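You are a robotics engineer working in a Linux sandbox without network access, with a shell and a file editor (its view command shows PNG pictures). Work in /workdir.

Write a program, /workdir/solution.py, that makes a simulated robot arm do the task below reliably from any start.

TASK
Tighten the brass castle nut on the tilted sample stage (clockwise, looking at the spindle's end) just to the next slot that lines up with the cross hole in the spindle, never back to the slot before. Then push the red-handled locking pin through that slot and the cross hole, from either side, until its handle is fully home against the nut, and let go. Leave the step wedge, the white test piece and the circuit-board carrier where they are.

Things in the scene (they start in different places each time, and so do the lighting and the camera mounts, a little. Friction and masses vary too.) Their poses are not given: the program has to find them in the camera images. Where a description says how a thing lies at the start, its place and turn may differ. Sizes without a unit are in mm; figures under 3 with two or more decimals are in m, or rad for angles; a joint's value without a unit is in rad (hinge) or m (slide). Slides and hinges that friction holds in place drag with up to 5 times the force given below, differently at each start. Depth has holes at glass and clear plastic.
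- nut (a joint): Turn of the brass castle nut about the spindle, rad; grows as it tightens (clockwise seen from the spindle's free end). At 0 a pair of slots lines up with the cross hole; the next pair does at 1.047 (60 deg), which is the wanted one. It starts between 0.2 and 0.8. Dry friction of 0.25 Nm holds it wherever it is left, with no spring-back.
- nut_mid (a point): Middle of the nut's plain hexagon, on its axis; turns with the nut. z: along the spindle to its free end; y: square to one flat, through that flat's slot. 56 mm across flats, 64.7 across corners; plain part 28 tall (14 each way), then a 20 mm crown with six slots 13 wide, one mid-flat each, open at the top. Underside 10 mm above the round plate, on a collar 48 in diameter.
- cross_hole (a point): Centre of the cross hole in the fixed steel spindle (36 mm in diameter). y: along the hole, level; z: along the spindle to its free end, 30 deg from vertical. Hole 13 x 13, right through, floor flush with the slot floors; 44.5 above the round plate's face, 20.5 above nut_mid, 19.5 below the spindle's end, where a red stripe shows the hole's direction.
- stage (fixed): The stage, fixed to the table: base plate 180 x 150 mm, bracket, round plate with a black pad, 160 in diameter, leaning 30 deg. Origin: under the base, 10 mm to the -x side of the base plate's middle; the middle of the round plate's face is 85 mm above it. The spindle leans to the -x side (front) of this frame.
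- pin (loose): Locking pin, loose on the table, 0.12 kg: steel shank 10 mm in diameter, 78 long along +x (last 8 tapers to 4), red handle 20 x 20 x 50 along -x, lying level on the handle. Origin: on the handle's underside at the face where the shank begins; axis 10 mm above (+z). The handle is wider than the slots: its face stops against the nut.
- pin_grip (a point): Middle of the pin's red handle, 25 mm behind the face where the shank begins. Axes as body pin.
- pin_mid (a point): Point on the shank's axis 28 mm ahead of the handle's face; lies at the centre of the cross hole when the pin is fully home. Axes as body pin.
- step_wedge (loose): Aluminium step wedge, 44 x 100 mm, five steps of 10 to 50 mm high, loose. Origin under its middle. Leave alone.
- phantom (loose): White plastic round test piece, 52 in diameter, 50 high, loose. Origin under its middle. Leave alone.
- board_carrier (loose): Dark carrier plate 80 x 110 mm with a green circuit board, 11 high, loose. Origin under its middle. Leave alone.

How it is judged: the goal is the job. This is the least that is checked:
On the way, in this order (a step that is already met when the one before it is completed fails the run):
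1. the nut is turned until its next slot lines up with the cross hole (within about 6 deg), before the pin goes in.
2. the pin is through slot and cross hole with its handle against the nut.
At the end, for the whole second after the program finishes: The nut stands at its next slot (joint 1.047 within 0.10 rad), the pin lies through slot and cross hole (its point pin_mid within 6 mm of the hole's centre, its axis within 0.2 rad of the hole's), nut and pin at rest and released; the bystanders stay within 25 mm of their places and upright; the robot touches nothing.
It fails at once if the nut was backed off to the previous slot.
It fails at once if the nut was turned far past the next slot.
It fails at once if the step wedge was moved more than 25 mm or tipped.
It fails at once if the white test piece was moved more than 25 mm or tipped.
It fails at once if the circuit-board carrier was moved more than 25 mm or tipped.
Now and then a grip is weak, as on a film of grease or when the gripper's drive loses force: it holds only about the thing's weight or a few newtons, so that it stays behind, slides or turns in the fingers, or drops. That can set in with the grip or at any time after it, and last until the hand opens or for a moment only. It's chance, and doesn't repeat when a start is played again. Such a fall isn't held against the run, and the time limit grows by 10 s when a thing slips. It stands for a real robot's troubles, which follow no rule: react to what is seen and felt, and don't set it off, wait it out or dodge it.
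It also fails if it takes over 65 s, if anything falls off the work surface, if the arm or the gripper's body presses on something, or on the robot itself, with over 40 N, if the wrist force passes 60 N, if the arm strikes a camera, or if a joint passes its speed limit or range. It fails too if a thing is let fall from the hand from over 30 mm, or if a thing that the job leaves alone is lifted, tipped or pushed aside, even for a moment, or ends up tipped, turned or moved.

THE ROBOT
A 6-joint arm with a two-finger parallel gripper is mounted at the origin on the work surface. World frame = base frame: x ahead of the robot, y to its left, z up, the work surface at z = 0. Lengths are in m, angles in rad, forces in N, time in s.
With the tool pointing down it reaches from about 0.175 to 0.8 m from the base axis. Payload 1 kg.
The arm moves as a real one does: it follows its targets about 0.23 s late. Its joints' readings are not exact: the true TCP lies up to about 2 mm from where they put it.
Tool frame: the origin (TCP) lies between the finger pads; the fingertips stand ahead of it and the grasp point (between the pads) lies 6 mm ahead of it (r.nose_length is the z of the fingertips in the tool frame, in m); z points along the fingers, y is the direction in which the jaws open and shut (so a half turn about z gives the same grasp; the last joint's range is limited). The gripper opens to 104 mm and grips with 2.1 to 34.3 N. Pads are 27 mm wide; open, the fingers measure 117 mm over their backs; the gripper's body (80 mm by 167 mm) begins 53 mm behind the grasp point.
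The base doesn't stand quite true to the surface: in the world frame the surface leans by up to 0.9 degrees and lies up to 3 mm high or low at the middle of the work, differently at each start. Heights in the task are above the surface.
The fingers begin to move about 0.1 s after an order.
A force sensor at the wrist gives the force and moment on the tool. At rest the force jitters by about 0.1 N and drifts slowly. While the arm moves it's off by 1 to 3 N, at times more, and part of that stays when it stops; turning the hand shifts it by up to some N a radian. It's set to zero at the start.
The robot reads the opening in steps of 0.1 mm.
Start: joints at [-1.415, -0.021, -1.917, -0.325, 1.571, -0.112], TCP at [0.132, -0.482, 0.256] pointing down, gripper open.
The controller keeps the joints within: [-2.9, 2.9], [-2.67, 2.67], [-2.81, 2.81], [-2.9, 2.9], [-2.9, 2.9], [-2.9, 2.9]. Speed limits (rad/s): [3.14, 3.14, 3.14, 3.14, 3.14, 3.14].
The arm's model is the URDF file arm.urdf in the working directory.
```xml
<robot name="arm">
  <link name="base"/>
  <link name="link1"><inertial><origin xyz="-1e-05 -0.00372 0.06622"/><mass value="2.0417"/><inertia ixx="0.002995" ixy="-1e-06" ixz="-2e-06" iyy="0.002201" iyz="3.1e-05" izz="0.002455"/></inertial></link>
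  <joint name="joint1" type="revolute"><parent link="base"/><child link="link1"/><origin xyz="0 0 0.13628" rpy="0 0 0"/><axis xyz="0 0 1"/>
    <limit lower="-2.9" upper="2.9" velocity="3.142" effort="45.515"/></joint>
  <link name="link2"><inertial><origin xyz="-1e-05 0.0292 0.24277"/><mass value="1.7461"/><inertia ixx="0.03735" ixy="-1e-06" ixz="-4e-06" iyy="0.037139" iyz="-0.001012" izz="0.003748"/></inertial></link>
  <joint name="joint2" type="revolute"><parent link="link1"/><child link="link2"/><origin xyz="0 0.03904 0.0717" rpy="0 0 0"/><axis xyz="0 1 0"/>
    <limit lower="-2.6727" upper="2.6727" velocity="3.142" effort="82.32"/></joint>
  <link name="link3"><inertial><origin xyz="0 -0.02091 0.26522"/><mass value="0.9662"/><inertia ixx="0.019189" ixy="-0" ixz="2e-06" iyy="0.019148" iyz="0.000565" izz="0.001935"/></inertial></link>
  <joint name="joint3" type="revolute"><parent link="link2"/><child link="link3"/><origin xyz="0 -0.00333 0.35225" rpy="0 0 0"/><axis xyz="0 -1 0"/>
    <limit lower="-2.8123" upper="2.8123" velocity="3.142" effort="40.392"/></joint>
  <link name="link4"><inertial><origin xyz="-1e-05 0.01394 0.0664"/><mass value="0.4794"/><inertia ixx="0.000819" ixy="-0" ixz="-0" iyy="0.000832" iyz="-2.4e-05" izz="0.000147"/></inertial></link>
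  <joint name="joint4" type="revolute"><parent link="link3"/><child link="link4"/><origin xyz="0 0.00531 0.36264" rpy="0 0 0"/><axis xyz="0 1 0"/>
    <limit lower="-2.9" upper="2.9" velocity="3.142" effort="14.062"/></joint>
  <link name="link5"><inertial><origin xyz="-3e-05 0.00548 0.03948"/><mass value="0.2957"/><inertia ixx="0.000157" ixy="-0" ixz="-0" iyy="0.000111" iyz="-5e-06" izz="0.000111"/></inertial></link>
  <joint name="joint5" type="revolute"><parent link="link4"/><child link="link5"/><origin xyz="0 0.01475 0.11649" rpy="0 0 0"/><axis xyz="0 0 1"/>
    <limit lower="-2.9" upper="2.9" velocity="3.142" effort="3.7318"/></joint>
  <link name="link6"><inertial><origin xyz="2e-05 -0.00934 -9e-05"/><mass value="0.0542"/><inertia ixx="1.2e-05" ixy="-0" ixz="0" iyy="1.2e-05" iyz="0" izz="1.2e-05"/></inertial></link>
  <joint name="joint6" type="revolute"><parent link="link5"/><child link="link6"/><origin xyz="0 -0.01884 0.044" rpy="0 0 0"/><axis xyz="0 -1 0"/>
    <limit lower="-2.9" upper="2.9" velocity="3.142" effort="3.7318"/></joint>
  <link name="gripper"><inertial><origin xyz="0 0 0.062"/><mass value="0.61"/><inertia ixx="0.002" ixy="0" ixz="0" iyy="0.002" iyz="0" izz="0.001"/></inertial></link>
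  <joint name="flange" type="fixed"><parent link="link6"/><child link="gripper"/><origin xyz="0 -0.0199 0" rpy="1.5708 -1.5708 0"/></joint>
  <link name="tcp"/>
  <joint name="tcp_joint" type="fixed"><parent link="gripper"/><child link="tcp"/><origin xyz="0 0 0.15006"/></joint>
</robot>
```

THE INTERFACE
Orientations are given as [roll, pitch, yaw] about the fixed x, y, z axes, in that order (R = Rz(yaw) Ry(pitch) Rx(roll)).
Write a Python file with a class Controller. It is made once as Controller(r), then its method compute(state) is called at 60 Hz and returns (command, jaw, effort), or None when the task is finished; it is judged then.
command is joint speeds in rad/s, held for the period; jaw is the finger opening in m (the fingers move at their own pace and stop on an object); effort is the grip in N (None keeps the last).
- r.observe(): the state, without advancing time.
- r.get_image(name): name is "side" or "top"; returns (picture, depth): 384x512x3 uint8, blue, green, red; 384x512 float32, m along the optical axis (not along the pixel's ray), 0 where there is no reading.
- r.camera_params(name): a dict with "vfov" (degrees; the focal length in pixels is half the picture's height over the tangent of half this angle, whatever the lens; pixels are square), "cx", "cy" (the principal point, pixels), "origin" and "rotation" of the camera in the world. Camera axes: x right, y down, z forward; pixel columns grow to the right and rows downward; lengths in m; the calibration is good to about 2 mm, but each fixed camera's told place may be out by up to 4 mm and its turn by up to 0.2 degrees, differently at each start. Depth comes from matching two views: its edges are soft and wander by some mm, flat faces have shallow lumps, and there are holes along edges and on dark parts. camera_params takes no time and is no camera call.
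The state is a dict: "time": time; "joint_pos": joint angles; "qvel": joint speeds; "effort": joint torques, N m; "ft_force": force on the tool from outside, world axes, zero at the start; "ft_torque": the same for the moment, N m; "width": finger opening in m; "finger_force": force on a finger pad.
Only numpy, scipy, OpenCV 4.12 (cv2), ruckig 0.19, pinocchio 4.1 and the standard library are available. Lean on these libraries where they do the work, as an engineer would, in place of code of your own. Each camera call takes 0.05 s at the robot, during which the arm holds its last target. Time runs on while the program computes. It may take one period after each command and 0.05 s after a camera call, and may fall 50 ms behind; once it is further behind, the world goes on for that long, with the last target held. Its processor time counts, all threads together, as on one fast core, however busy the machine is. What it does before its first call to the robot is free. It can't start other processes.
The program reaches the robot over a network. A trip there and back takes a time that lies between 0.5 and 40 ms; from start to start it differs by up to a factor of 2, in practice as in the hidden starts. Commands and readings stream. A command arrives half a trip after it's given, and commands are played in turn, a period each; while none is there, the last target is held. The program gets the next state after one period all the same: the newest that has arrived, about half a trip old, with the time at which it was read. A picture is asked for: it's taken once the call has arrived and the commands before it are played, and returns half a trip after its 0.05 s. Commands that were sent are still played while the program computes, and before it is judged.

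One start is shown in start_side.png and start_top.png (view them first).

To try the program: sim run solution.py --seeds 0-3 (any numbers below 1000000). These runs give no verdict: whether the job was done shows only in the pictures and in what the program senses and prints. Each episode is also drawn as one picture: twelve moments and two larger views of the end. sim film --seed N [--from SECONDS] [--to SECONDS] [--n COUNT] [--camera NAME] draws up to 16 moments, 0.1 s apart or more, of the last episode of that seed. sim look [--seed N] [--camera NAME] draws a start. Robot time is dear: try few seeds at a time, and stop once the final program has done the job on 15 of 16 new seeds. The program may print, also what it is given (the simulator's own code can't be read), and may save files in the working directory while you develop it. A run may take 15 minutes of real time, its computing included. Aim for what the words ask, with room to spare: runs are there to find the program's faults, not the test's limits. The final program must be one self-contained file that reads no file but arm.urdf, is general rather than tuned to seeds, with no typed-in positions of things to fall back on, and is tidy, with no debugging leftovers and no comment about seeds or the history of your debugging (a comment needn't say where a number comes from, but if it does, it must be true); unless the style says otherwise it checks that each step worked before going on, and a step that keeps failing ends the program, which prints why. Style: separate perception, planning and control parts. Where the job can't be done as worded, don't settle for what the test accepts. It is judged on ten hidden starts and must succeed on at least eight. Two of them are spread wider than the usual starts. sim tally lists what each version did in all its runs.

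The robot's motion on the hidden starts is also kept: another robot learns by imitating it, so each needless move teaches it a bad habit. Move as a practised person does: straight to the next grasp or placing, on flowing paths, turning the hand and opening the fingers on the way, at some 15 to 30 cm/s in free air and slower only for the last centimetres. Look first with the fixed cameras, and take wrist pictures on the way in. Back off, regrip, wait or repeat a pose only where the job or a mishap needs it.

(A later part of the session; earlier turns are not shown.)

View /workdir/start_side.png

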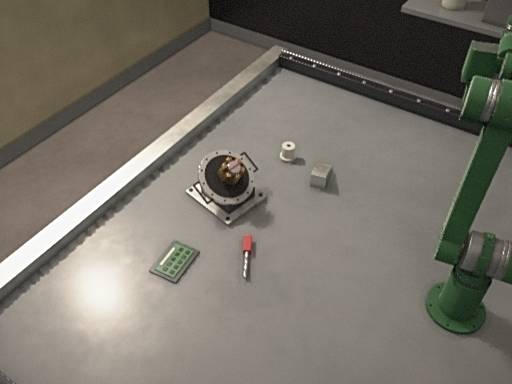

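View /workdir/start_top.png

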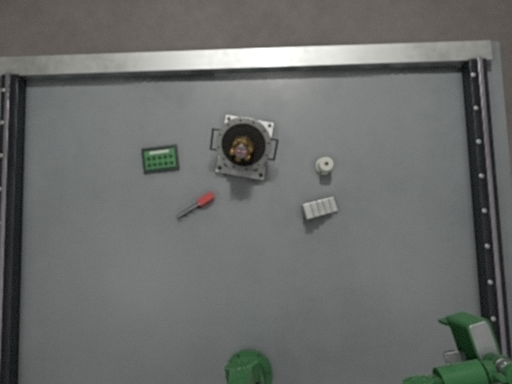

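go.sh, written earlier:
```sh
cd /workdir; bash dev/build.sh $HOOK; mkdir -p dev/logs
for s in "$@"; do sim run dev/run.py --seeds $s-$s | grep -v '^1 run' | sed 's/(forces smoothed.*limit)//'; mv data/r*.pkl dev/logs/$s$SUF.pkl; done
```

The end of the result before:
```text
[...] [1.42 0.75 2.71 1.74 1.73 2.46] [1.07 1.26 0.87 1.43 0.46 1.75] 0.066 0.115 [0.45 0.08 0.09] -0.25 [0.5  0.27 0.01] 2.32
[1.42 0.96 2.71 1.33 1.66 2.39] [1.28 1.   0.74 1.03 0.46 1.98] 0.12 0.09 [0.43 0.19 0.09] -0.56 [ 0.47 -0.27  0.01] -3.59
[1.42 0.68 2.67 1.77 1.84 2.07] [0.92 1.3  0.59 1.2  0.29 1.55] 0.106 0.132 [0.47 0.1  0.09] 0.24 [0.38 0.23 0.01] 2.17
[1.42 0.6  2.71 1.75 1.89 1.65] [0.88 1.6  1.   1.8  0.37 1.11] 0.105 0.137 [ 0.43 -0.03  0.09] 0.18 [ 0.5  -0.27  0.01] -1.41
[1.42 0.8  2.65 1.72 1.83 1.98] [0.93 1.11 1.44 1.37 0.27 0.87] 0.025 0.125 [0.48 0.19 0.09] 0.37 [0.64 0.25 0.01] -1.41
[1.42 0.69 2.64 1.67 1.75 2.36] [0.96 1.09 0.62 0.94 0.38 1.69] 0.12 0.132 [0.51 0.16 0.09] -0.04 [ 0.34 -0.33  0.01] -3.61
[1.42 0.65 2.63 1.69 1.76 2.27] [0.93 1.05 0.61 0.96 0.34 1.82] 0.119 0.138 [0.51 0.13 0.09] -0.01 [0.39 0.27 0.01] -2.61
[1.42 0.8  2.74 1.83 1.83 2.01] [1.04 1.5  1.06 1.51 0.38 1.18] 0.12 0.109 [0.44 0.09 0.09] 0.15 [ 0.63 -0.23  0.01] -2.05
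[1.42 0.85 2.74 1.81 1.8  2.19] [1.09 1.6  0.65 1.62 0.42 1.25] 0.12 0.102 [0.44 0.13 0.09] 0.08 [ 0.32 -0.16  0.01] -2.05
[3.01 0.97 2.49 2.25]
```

```bash
cd /workdir; ft(){ (echo "FAULTS=$2"; cat dev/faults.py) > dev/hk.py; HOOK=dev/hk.py SUF=f bash dev/go.sh $1; }
ft 101 "[dict(kind='drop',tag='push_pin',k=42)]"
ft 116 "[dict(kind='weak',tag='carry_pin/follow',k=50)]"
ft 127 "[dict(kind='drop',tag='carry_pin/follow',k=95)]"
python3 dev/ims.py 101f 116f 127f
```

View /workdir/pics/a.png

```text
seed 101: ran (27.71 s, 0.1 s of it while the program computed)
  peaks : {'wrist_N': 17.99, 'joint_speed': 0.55}
  printed:
    pin [ 567. -148.   10.] [-0.55  0.84 -0.02] [0.2  0.85] [0.99, 0.36]
    ridge 1.17 0.0
    nut seen 0.2
    FAULT {'kind': 'drop', 'tag': 'push_pin', 'k': 42, 'done': 1, 'on': 14} 11.3667
    pushed False [ 0.6 65.9 -0.1] [-0.4  0.1  1.6]
    fitting the pin: the pin has moved in the fingers
    pin [428. 159.   5.] [-0.3   0.95 -0.01] [0.92 0.  ] [0.98, 0.88]
    ridge 0.92 0.0
    nut seen 0.6
    pushed True [  0.8 -76.6   4.6] [  0.6 -17.8   0.6]
    ridge 0.93 0.0
    pushed True [ 2.6 -1.5  8.6] [ 6.4 -8.2  0.1]
    slide [-2.   1.5 -1.5] [222] 14.7
seed 101 drawn, picture: /workdir/pics/film_24_101.png
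seed 116: ran (15.87 s, 0.09 s of it while the program computed)
  peaks : {'wrist_N': 10.71, 'joint_speed': 0.51}
  printed:
    pin [577. -96.  13.] [0.12 0.99 0.01] [0.2  0.67] [1.0, 0.98]
    FAULT {'kind': 'weak', 'tag': 'carry_pin/follow', 'k': 50, 'done': 1, 'on': 14} 8.825
    ridge 1.04 0.0
    nut seen 0.8
    pushed False [  0.7 -13.1   0.3] [-1.8  4.2  1.8]
    ridge 0.95 0.0
    slide [ 0.  -1.5 -1.5] [140] 5.8
seed 116 drawn, picture: /workdir/pics/film_25_116.png
seed 127: ran (24.93 s, 0.17 s of it while the program computed)
  peaks : {'wrist_N': 18.22, 'joint_speed': 0.59}
  printed:
    pin [400. 286.  14.] [0.79 0.62 0.01] [0.02 1.04] [0.99, 0.95]
    FAULT {'kind': 'drop', 'tag': 'carry_pin/follow', 'k': 95, 'done': 1, 'on': 14} 9.725
    fitting the pin: the pin slipped out of the fingers
    pin [440. -17.  13.] [0.93 0.37 0.01] [0.22 1.02] [0.99]
    slide [-39.    1.5   1.5] [93, 150] 286.2
    pin [441. -20.  14.] [0.98 0.21 0.01] [0.18 0.97] [1.0, 0.92]
    fitting the pin: there is no room to grip the pin's handle
    fitting the pin: the fingers missed the pin
    pin [440. -18.  14.] [0.95 0.3  0.01] [0.11 0.4 ] [0.99, 0.96]
    fitting the pin: the fingers missed the pin
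    pin [439. -16.  14.] [0.93 0.37 0.01] [0.  0.4] [1.0, 0.95]
    fitting the pin: the fingers missed the pin
    pin [440. -18.  15.] [0.97 0.26 0.01] [0.13 0.4 ] [1.0, 0.89]
    fitting the pin: the fingers missed the pin
    Stopped: fitting the pin failed 6 times, last because the fingers missed the pin
seed 127 drawn, picture: /workdir/pics/film_26_127.png
```

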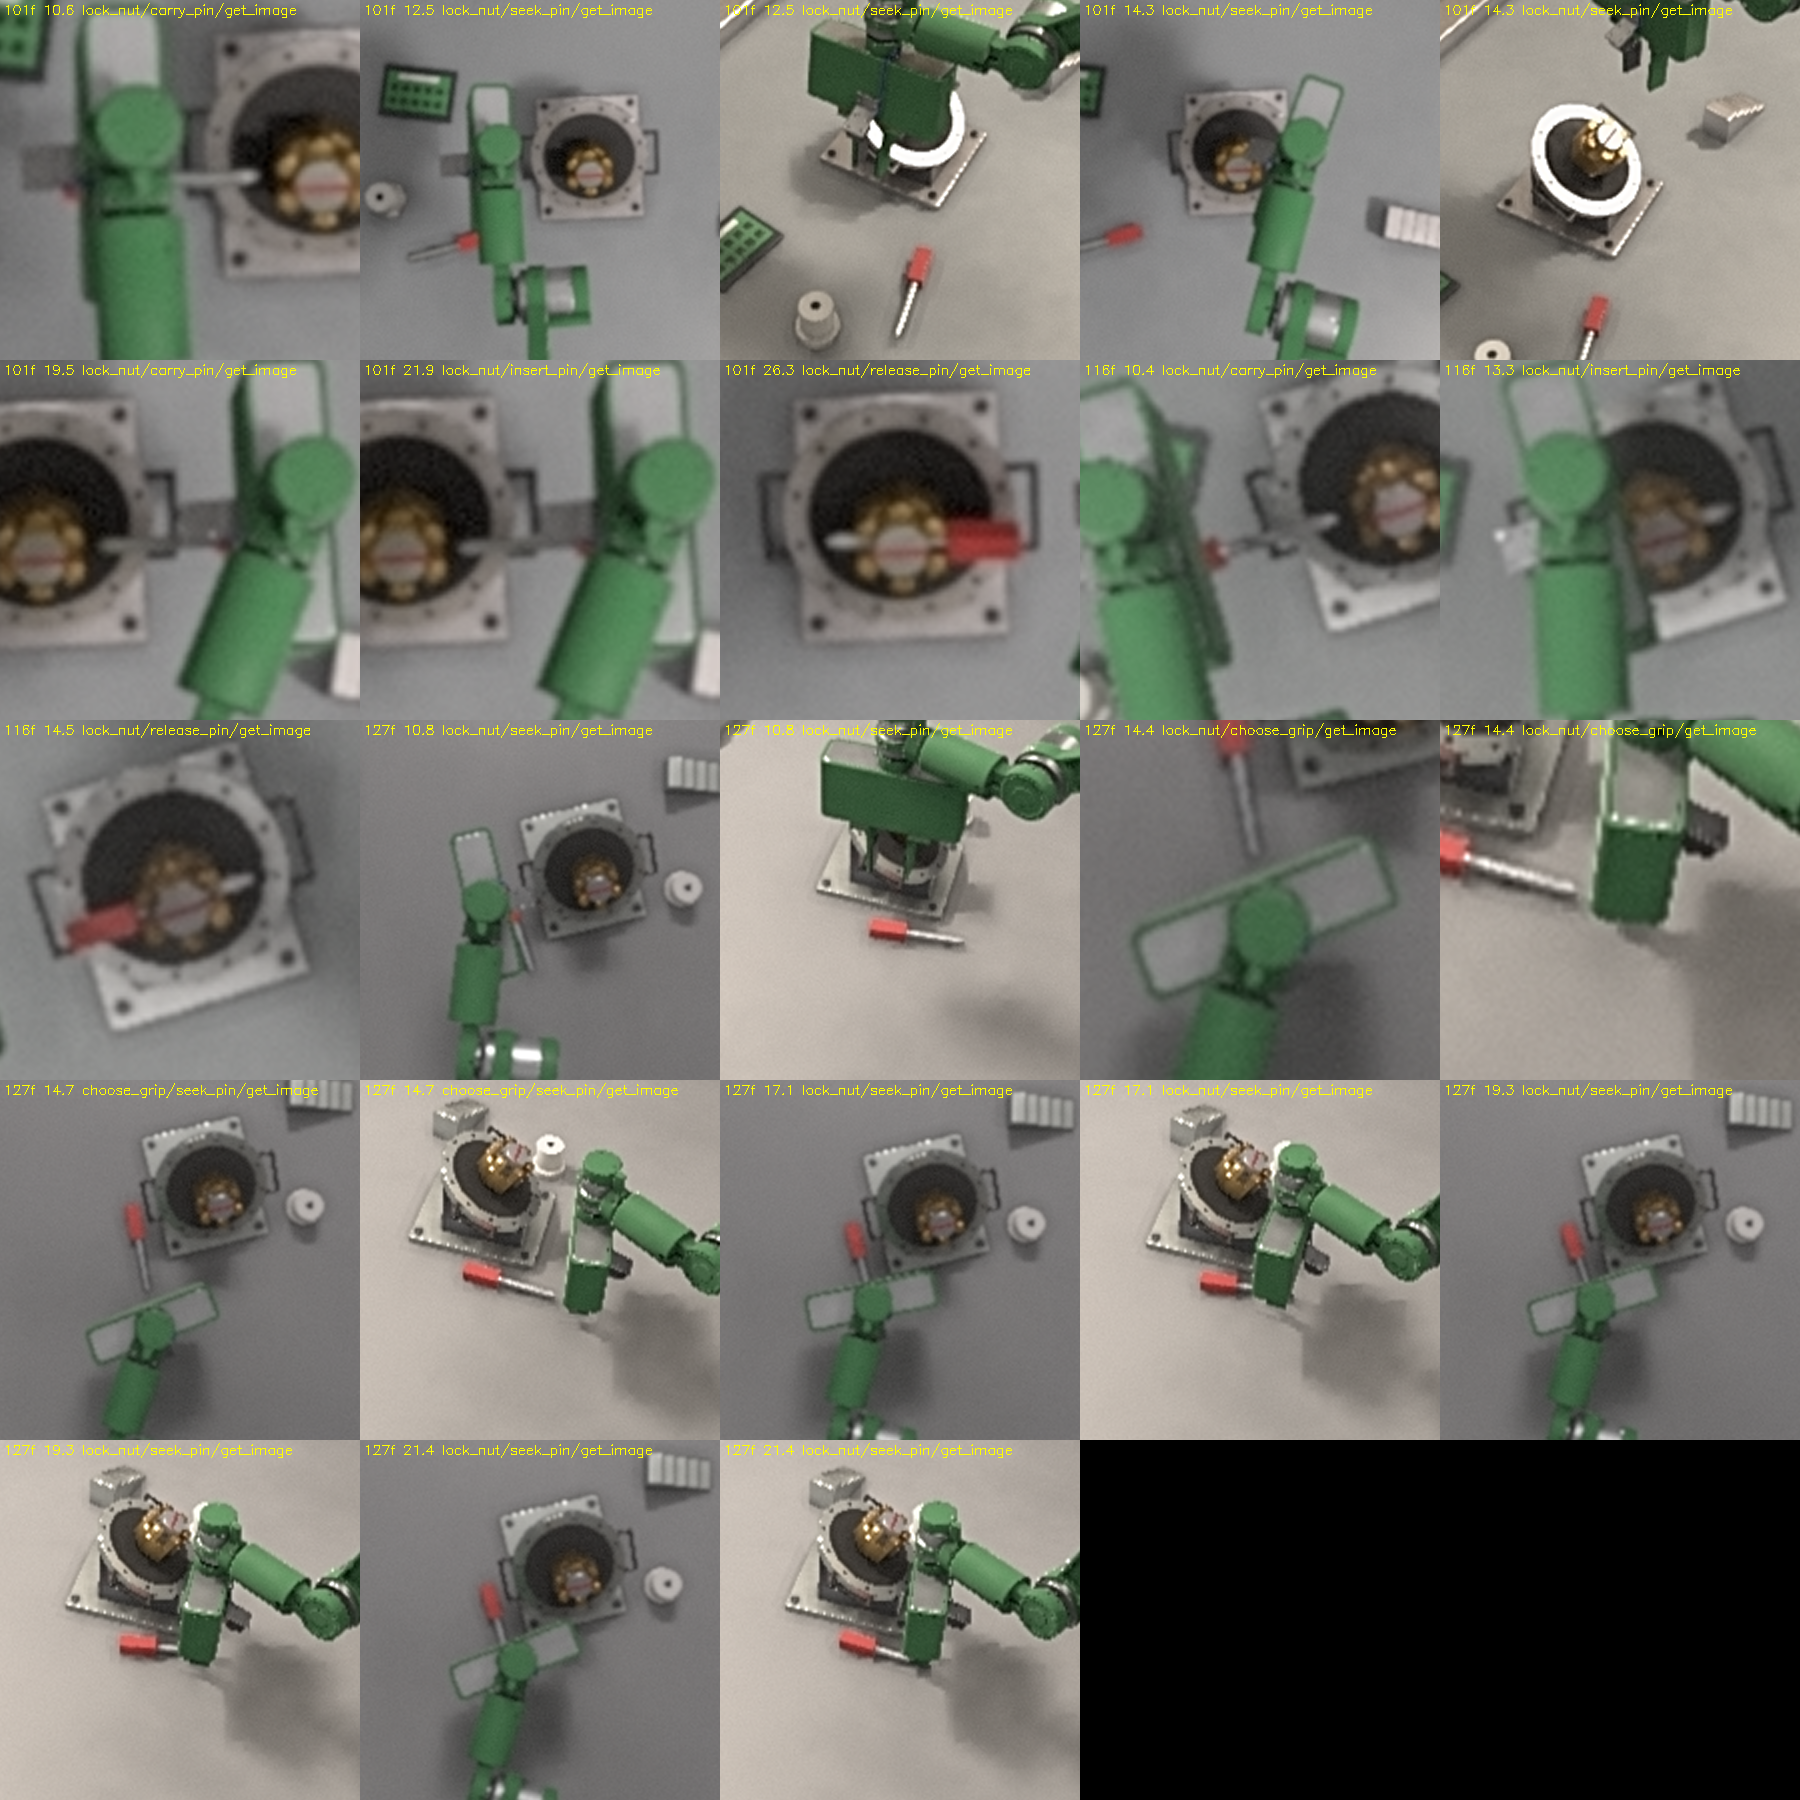

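```bash
cd /workdir; python3 dev/show.py 101f 15.5 26.5 pics/a.png; python3 dev/show.py 127f 12.5 19 pics/b.png; python3 - <<'E'
import pickle,sys
sys.path[:0]=['.','dev'];import solution as S;from solution import *
S.VERBOSE=1
D=pickle.load(open('dev/logs/101f.pkl','rb'));I=D['im']
for x in I:print(x[0],x[1],x[6],x[7])
V=[]
for x in I[3:5]:
    C=Camera.__new__(Camera);C.__dict__=x[4];V.append(View(C,*x[3]))
st=Stage(**I[3][5]);print([red_blob(v) for v in V],find_pin(V,st,.1),find_pin(V[1:],st,.1))
E
```

View /workdir/pics/a.png

View /workdir/pics/b.png

```text
0.00 survey | 0.02 tighten_nut/follow | 3.35 tighten_nut/close | 3.67 tighten_nut/turn_nut | 5.43 tighten_nut/open | 5.58 lock_nut/take/take_pin/follow | 7.87 lock_nut/take/take_pin/close | 8.15 lock_nut/carry_pin/follow | 10.57 lock_nut/carry_pin | 10.65 lock_nut/insert_pin/push_pin | 11.53 lock_nut/insert_pin/ease_off | 11.67 lock_nut/insert_pin/move/follow | 12.30 lock_nut/put_pin_back/open | 12.45 lock_nut/seek_pin/rest | 12.47 lock_nut/seek_pin/follow | 14.03 lock_nut/seek_pin/rest | 14.34 lock_nut/take/take_pin/follow | 16.65 lock_nut/take/take_pin/close | 16.93 lock_nut/carry_pin/follow | 19.48 lock_nut/carry_pin | 19.56 lock_nut/insert_pin/push_pin | 21.16 lock_nut/insert_pin/ease_off | 21.29 lock_nut/insert_pin/move/follow | 22.64 lock_nut/insert_pin/push_pin | 25.12 lock_nut/insert_pin/ease_off | 25.26 lock_nut/release_pin/open | 25.41 lock_nut/release_pin/move/follow | 26.34  | 
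shift [-2.8  3.8 -0.7] cpu [(np.float64(0.0), 0.142), (np.float64(12.5), 0.032), (np.float64(14.3), 0.034)]
0.00 survey | 0.02 tighten_nut/follow | 2.86 tighten_nut/close | 3.51 tighten_nut/turn_nut | 4.61 tighten_nut/open | 4.76 lock_nut/take/take_pin/follow | 7.84 lock_nut/take/take_pin/close | 8.12 lock_nut/carry_pin/follow | 9.89 lock_nut/carry_pin/follow/brake | 10.14 lock_nut/put_pin_back/follow | 10.24 lock_nut/put_pin_back/follow/brake | 10.49 lock_nut/put_pin_back/open | 10.64 lock_nut/seek_pin/rest | 10.78 lock_nut/choose_grip/take/take_pin/follow | 13.22 lock_nut/choose_grip/take/take_pin/close | 13.57 lock_nut/choose_grip/move/follow | 14.41 lock_nut/choose_grip/open | 14.68 lock_nut/choose_grip/seek_pin/rest | 14.70 lock_nut/choose_grip/take/take_pin/follow | 16.16 lock_nut/choose_grip/take/take_pin/close | 16.89 lock_nut/choose_grip/take/take_pin/open | 17.04 lock_nut/seek_pin/rest | 17.06 lock_nut/choose_grip/take/take_pin/follow | 18.35 lock_nut/choose_grip/take/take_pin/close | 19.10 lock_nut/choose_grip/take/take_pin/open | 19.25 lock_nut/seek_pin/rest | 19.27 lock_nut/choose_grip/take/take_pin/follow | 20.52 lock_nut/choose_grip/take/take_pin/close | 21.25 lock_nut/choose_grip/take/take_pin/open | 21.40 lock_nut/seek_pin/rest | 21.42 lock_nut/choose_grip/take/take_pin/follow | 22.69 lock_nut/choose_grip/take/take_pin/close | 23.43 lock_nut/choose_grip/take/take_pin/open | 23.57  | 
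shift [-0.1 -2.1 -0.1] cpu [(np.float64(0.0), 0.143), (np.float64(10.8), 0.083), (np.float64(14.4), 0.023), (np.float64(14.7), 0.075), (np.float64(17.1), 0.07), (np.float64(19.3), 0.086), (np.float64(21.4), 0.069)]
top survey/get_image 0.0167 {}
side survey/get_image 0.0167 {}
top lock_nut/carry_pin/get_image 10.5667 {'grip': {'ahead': np.float64(0.0023315175605448687), 'above': np.float64(0.010317706428257566), 'lean': np.float64(-0.20777241011592198), 'way': 1}}
top lock_nut/seek_pin/get_image 12.4667 {}
side lock_nut/seek_pin/get_image 12.4667 {}
top lock_nut/seek_pin/get_image 14.3417 {}
side lock_nut/seek_pin/get_image 14.3417 {}
top lock_nut/carry_pin/get_image 19.4833 {'grip': {'ahead': np.float64(3.941386391692689e-05), 'above': np.float64(0.007629993921369615), 'lean': np.float64(-0.0005306811362171258), 'way': -1}}
top lock_nut/insert_pin/get_image 21.925 {'grip': {'ahead': np.float64(3.941386391692689e-05), 'above': np.float64(0.007629993921369615), 'lean': np.float64(-0.0005306811362171258), 'way': -1}}
top lock_nut/release_pin/get_image 26.3417 {'grip': {'ahead': np.float64(3.941386391692689e-05), 'above': np.float64(0.007629993921369615), 'lean': np.float64(-0.0005306811362171258), 'way': -1}}
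pin [428. 159.   5.] [-0.28  0.96 -0.01] [0.94 0.2 ] [0.49, 0.88]
pin [429. 157.   4.] [-0.3   0.95 -0.01] [0.64 0.05] [0.88]
[array([0.42514641, 0.17253464, 0.00863164]), array([0.42493256, 0.16614301, 0.01379717])] Pin(centre=array([0.42804038, 0.15858167, 0.00454241]), axis=array([-0.28474975,  0.95854548, -0.01039904])) Pin(centre=array([0.428794  , 0.1570299 , 0.00428773]), axis=array([-0.30387958,  0.95265268, -0.01049178]))
```

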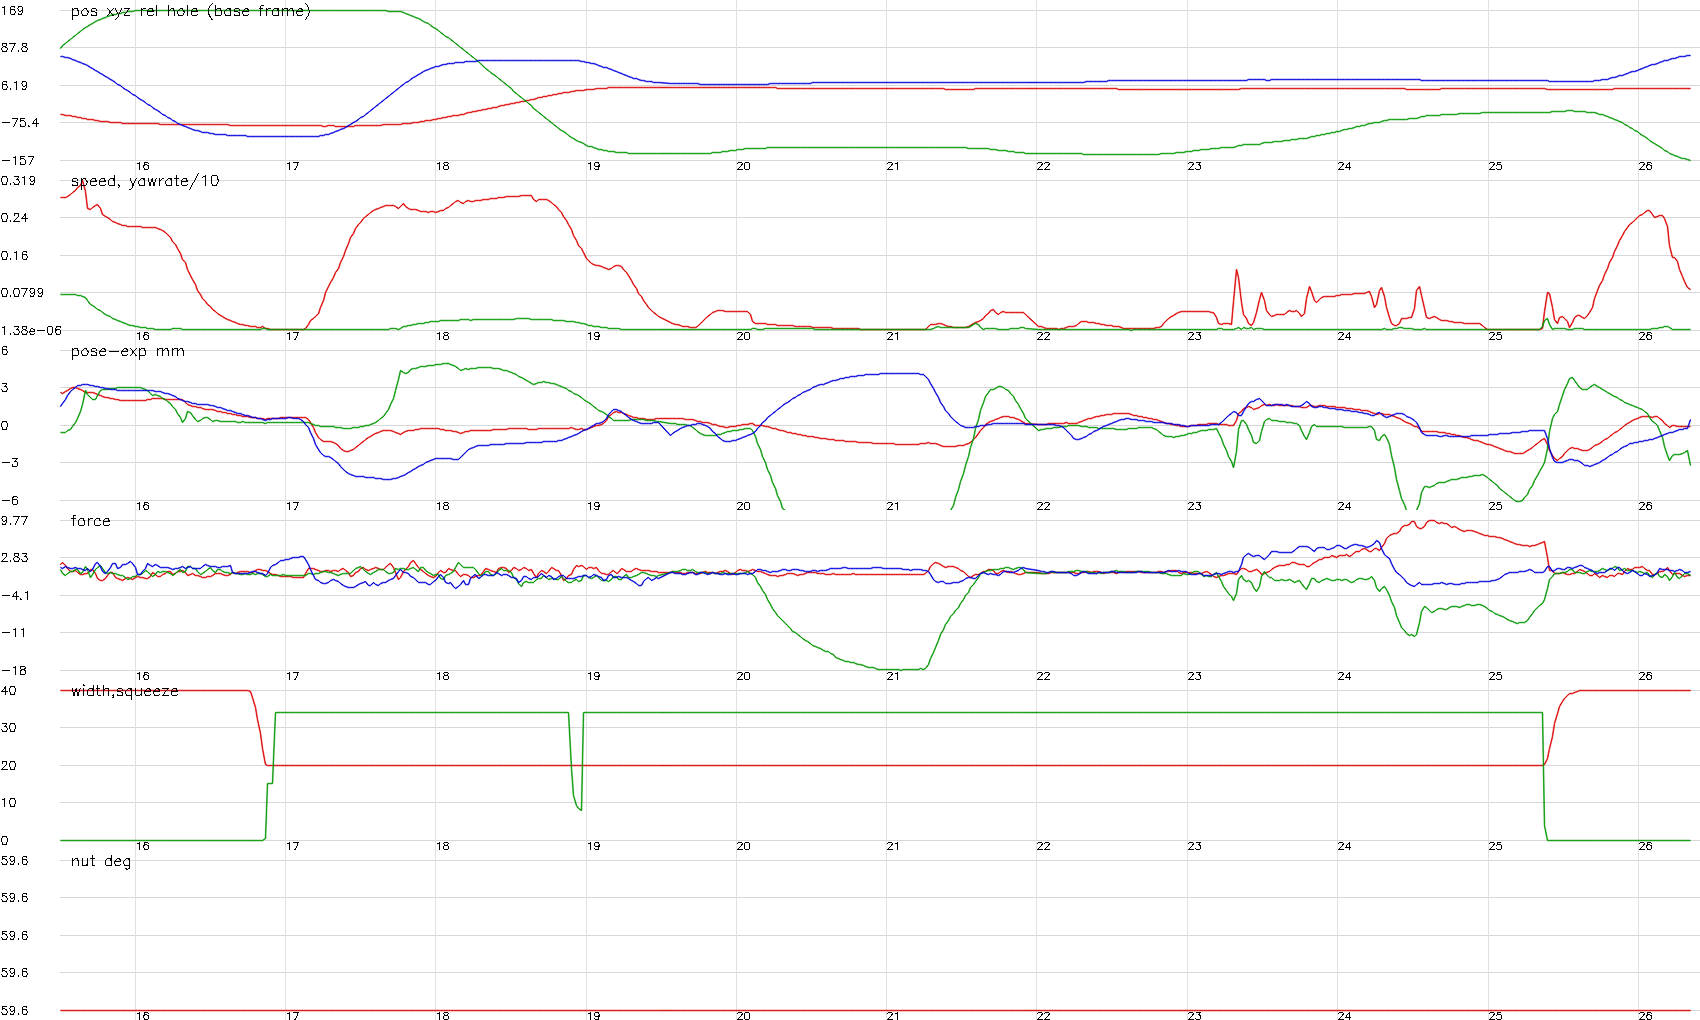

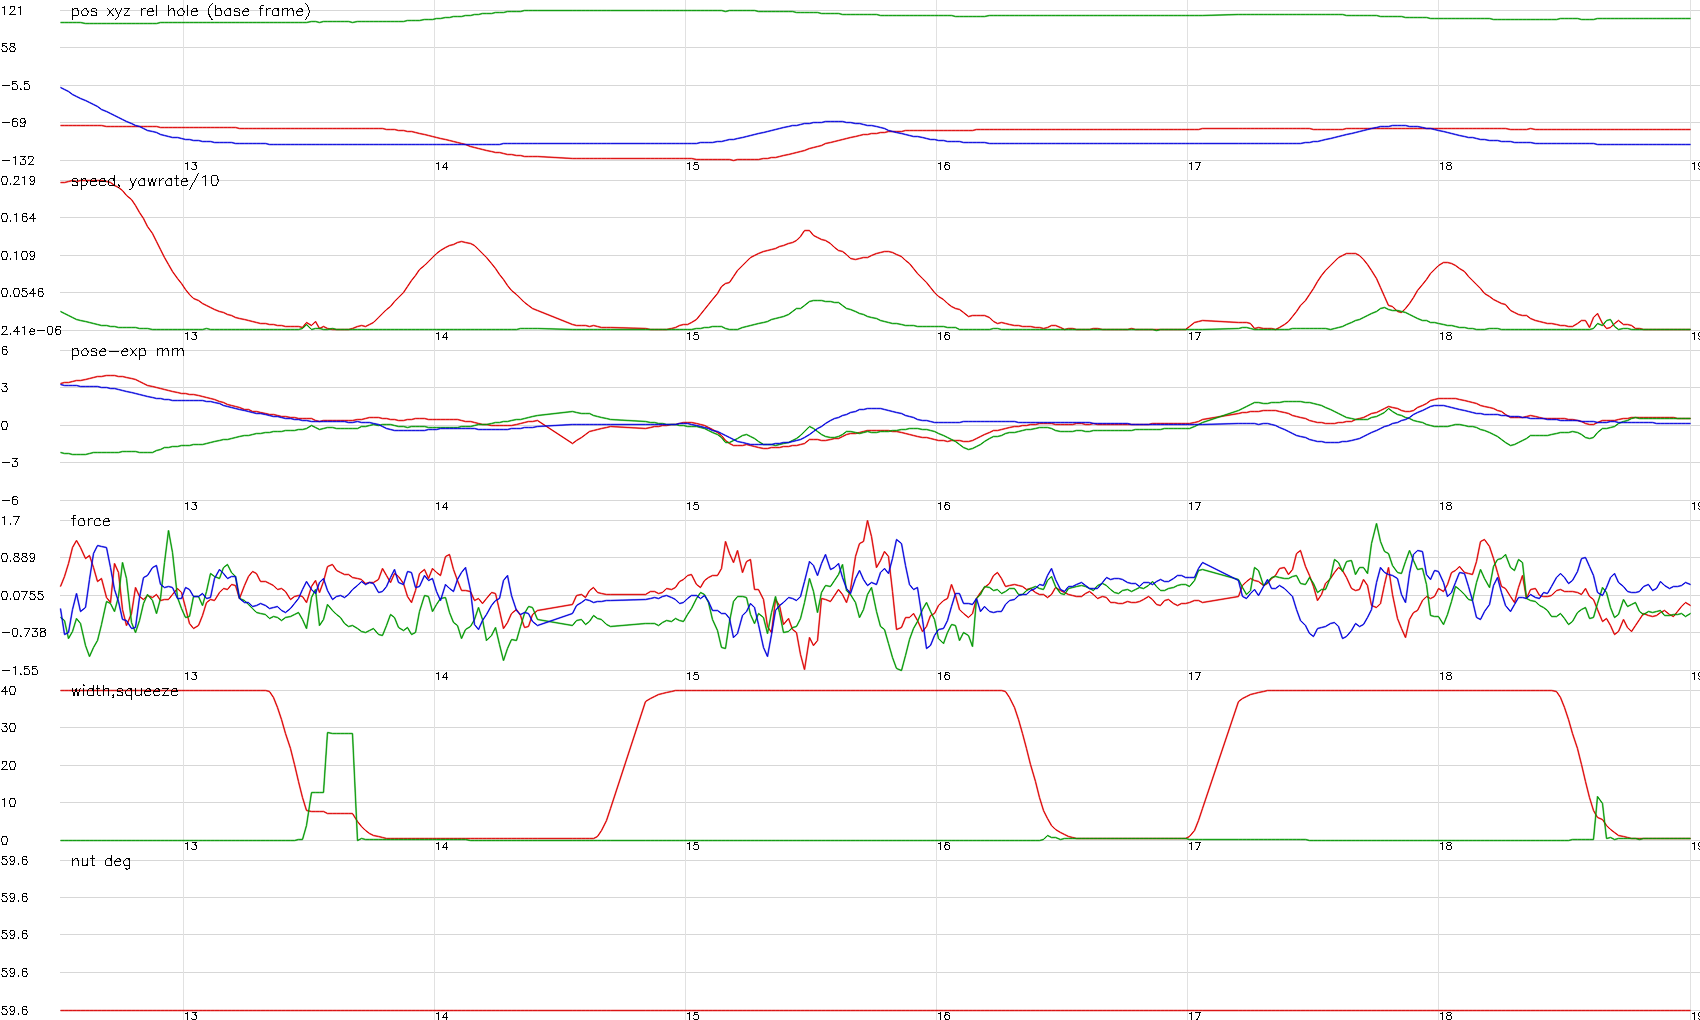

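```bash
cd /workdir; python3 - <<'E'
import sys;sys.path.insert(0,'dev');from ed import *
P4.cut("    def insert_pin","    def push_pin",'''    def insert_pin(self, grip, side):
        """Push the pin right through. If it will not go, draw it back and aim again."""
        arm, up = self.arm, self.stage.up
        ready, through = (pin_in_line(self.stage, side, distance) for distance in (STAND_OFF, HOME_DISTANCE))
        nearly_through = pin_in_line(self.stage, side, HOME_DISTANCE + 0.006)
        inward = through.axis
        arm.tare()
        for tries_left in (2, 1, 0):
            home = grip.pose(through, up)
            stalled = yield from self.push_pin(home, inward)
            left = (home - arm.pose)[:3] @ inward
            if globals().get("VERBOSE"): print("pushed", stalled, ((arm.pose-home)[:3] @ self.stage.plate * 1e3).round(1), arm.force.round(1))
            yield from arm.ease_off()
            if stalled and -0.005 < left < 0.008:
                return
            if left < 0.030 and not tip_is_missing(self.view("top"), nearly_through):
                return
            yield from arm.move(moved(arm.target, inward * (left + HOME_DISTANCE - STAND_OFF)), 0.1, within=0.002)
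            if self.pin_lost() or tip_is_missing(self.view("top"), grip.pin(arm.pose)):
                raise Mishap("the pin has moved in the fingers")
            if tries_left and stalled and left > SHANK_LENGTH - 0.016:
                # A tip that stops at the nut's flat droops; one that gets to the spindle is too high.
                grip = replace(grip, lean=grip.lean + (0.075 if left > SHANK_LENGTH - 0.007 else -0.05))
                yield from arm.move(grip.pose(ready, up), within=0.0015)
        raise Mishap("the pin does not go in")

''')
P4.sub("limit = 10.0 if at_home else 16.0","limit = 10.0 if at_home else 15.0")
P4.sub("stalled > (3 if at_home else 30)","stalled > (3 if at_home else 12 if left > SHANK_LENGTH - 0.016 else 30)")
P4.sub('''        if not (yield from arm.follow(self.planner.route(arm.target, ready, HANDLE_WIDTH, grip), self.pin_lost)):
            raise Mishap("the pin slipped out of the fingers")
''','''        path = self.planner.route(arm.target, ready, HANDLE_WIDTH, grip)
        if not (yield from arm.follow(path, lambda _: self.pin_lost() or arm.weak_time > 0.25)):
            raise Mishap("the pin is slipping from the fingers")
''')
P4.sub("def pin_lost(self, _=None)","def pin_lost(self)")
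P4.sub("        self.force_zero = np.zeros(3)\n","        self.force_zero, self.weak_time = np.zeros(3), 0.0\n")
P4.sub("        self.forces.append(","        self.weak_time = self.weak_time + DT if self.squeeze < FIRM_GRIP else 0.0\n        self.forces.append(")
P4.sub("FULL_GRIP = 34.0\n","FULL_GRIP = 34.0\nFIRM_GRIP = 24.0\n")
P4.sub("0.8 * FULL_GRIP","FIRM_GRIP");P4.sub("0.7 * FULL_GRIP","FIRM_GRIP")
P4.sub("            if self.speed < 0.02:","            if self.speed < 0.02 and np.ptp(self.widths) < 0.001:")
P4.sub("    def close(self):",'''    def touch_down(self):
        """Lower the fingertips until they feel the table, and lift them just off it."""
        yield from self.rest()
        self.tare()
        for _ in range(60):
            self.target = moved(self.target, -EZ * 0.012 * DT)
            yield
            if self.force[2] > 2.5:
                break
        self.target = np.r_[self.pose[:3] + EZ * 0.002, self.target[3:]]
        for _ in range(20):
            yield

    def close(self):''')
P4.cut("        expected = HANDLE_WIDTH if","            if fits and",'''        on_shank = grip.ahead > HANDLE_LENGTH / 2
        if on_shank:
            yield from arm.touch_down()
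        for _ in range(3):
            yield from arm.close()
            taken = grip.as_taken(arm.pose, pin, up)
            fits = abs(arm.width - (SHANK_WIDTH if on_shank else HANDLE_WIDTH)) < 0.0025
''')
H.sub("SHANK_LENGTH =","SHANK_WIDTH = 0.010\nSHANK_LENGTH =")
P3.sub("HANDLE_WIDTH / 2, 0.005","HANDLE_WIDTH / 2, SHANK_WIDTH / 2")
P4.cut("        if not is_empty():","        self.held = None\n        yield from arm.open(PIN_OPENING)\n\n    def insert",'''        yield from arm.rest()
        pose, place = self.rest_place
        if not is_empty() and np.linalg.norm((arm.target - pose)[:2]) > 0.015:
            down = self.planner.way_down(pose, place)
            path = self.planner.route(arm.target, moved(pose, down * 0.11 / down[2]), HANDLE_WIDTH, grip, arrive=down)
            yield from arm.follow(path, is_empty, within=0.03)
        if not is_empty():
            try:
                yield from arm.move(pose, 0.09, watch=slacken_at_table, within=0.008)
                yield from arm.ease_off()
            except Mishap:
                pass  # The pin has met the table early; it can be let go there.
''')
P4.sub("                arm.effort = 6.0\n","                arm.effort = 6.0\n            return is_empty()\n")
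P4.sub("((0.0, 0.9), (0.4, 0.8)","((0.0, 0.8), (0.4, 0.7)")
P4.sub('''        if choice is None:
            raise Mishap("there is no room''','''        if choice is None:
            raise Mishap("there is no room''')
E
ft(){ (echo "FAULTS=$2"; cat dev/faults.py) > dev/hk.py; HOOK=dev/hk.py SUF=f bash dev/go.sh $1; }
ft 127 "[dict(kind='drop',tag='carry_pin/follow',k=95)]"
ft 123 "[dict(kind='droop',a=9)]"
ft 102 "[dict(kind='weak',tag='carry_pin/follow',k=10)]"
python3 dev/ims.py 127f 123f 102f
```

View /workdir/pics/a.png

```text
seed 127: ran (25.17 s, 0.12 s of it while the program computed)
  peaks : {'wrist_N': 19.41, 'joint_speed': 0.59}
  printed:
    pin [400. 286.  14.] [0.79 0.62 0.01] [0.02 1.04] [0.99, 0.95]
    FAULT {'kind': 'drop', 'tag': 'carry_pin/follow', 'k': 95, 'done': 1, 'on': 14} 9.7333
    fitting the pin: the pin is slipping from the fingers
    pin [440. -15.  13.] [0.93 0.38 0.01] [0.32 1.04] [0.96]
    slide [ 0.  -1.5  1.5] [157, 193] 3.8
    ridge 1.45 0.0
    nut seen -0.2
    pushed True [ 1.3 -2.1 -0.8] [-8.5 10.9 11.1]
    slide [-1.  -1.5  1.5] [216] 5.2
seed 127 drawn, picture: /workdir/pics/film_27_127.png
seed 123: ran (19.68 s, 0.11 s of it while the program computed)
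  peaks : {'wrist_N': 13.86, 'joint_speed': 0.58}
  printed:
    pin [ 676. -183.   11.] [-0.92  0.4   0.01] [1.08 0.  ] [0.98, 0.87]
    FAULT {'kind': 'droop', 'a': 9, 'done': 1}
    ridge 1.7 0.0
    nut seen 0.6
    pushed True [  0.2 -77.5   0.1] [ -3.5 -13.2   1.7]
    ridge 1.49 0.0
    pushed True [  1.1 -79.5   0.3] [ -3.3 -12.1   0.9]
    ridge 1.49 0.0
    pushed True [ 0.1 -3.5  1.5] [-2.8 -7.3  3.7]
    slide [-1.   1.5  1.5] [236] 3.7
seed 123 drawn, picture: /workdir/pics/film_28_123.png
seed 102: ran (24.71 s, 0.1 s of it while the program computed)
  peaks : {'wrist_N': 15.71, 'joint_speed': 0.69}
  printed:
    pin [ 555. -264.   11.] [-1.   0.1 -0. ] [0.99 0.  ] [0.97, 0.71]
    FAULT {'kind': 'weak', 'tag': 'carry_pin/follow', 'k': 10, 'done': 1, 'on': 14} 9.6333
    fitting the pin: the pin is slipping from the fingers
    pin [ 553. -264.   11.] [-0.98  0.18  0.  ] [0.98 0.  ] [0.95, 0.71]
    ridge 0.74 0.0
    nut seen -0.9
    pushed True [ 0.9  0.5 -0.7] [-2.2 -7.5  1.8]
    slide [-1.   1.5  1.5] [129] 5.0
seed 102 drawn, picture: /workdir/pics/film_29_102.png
```

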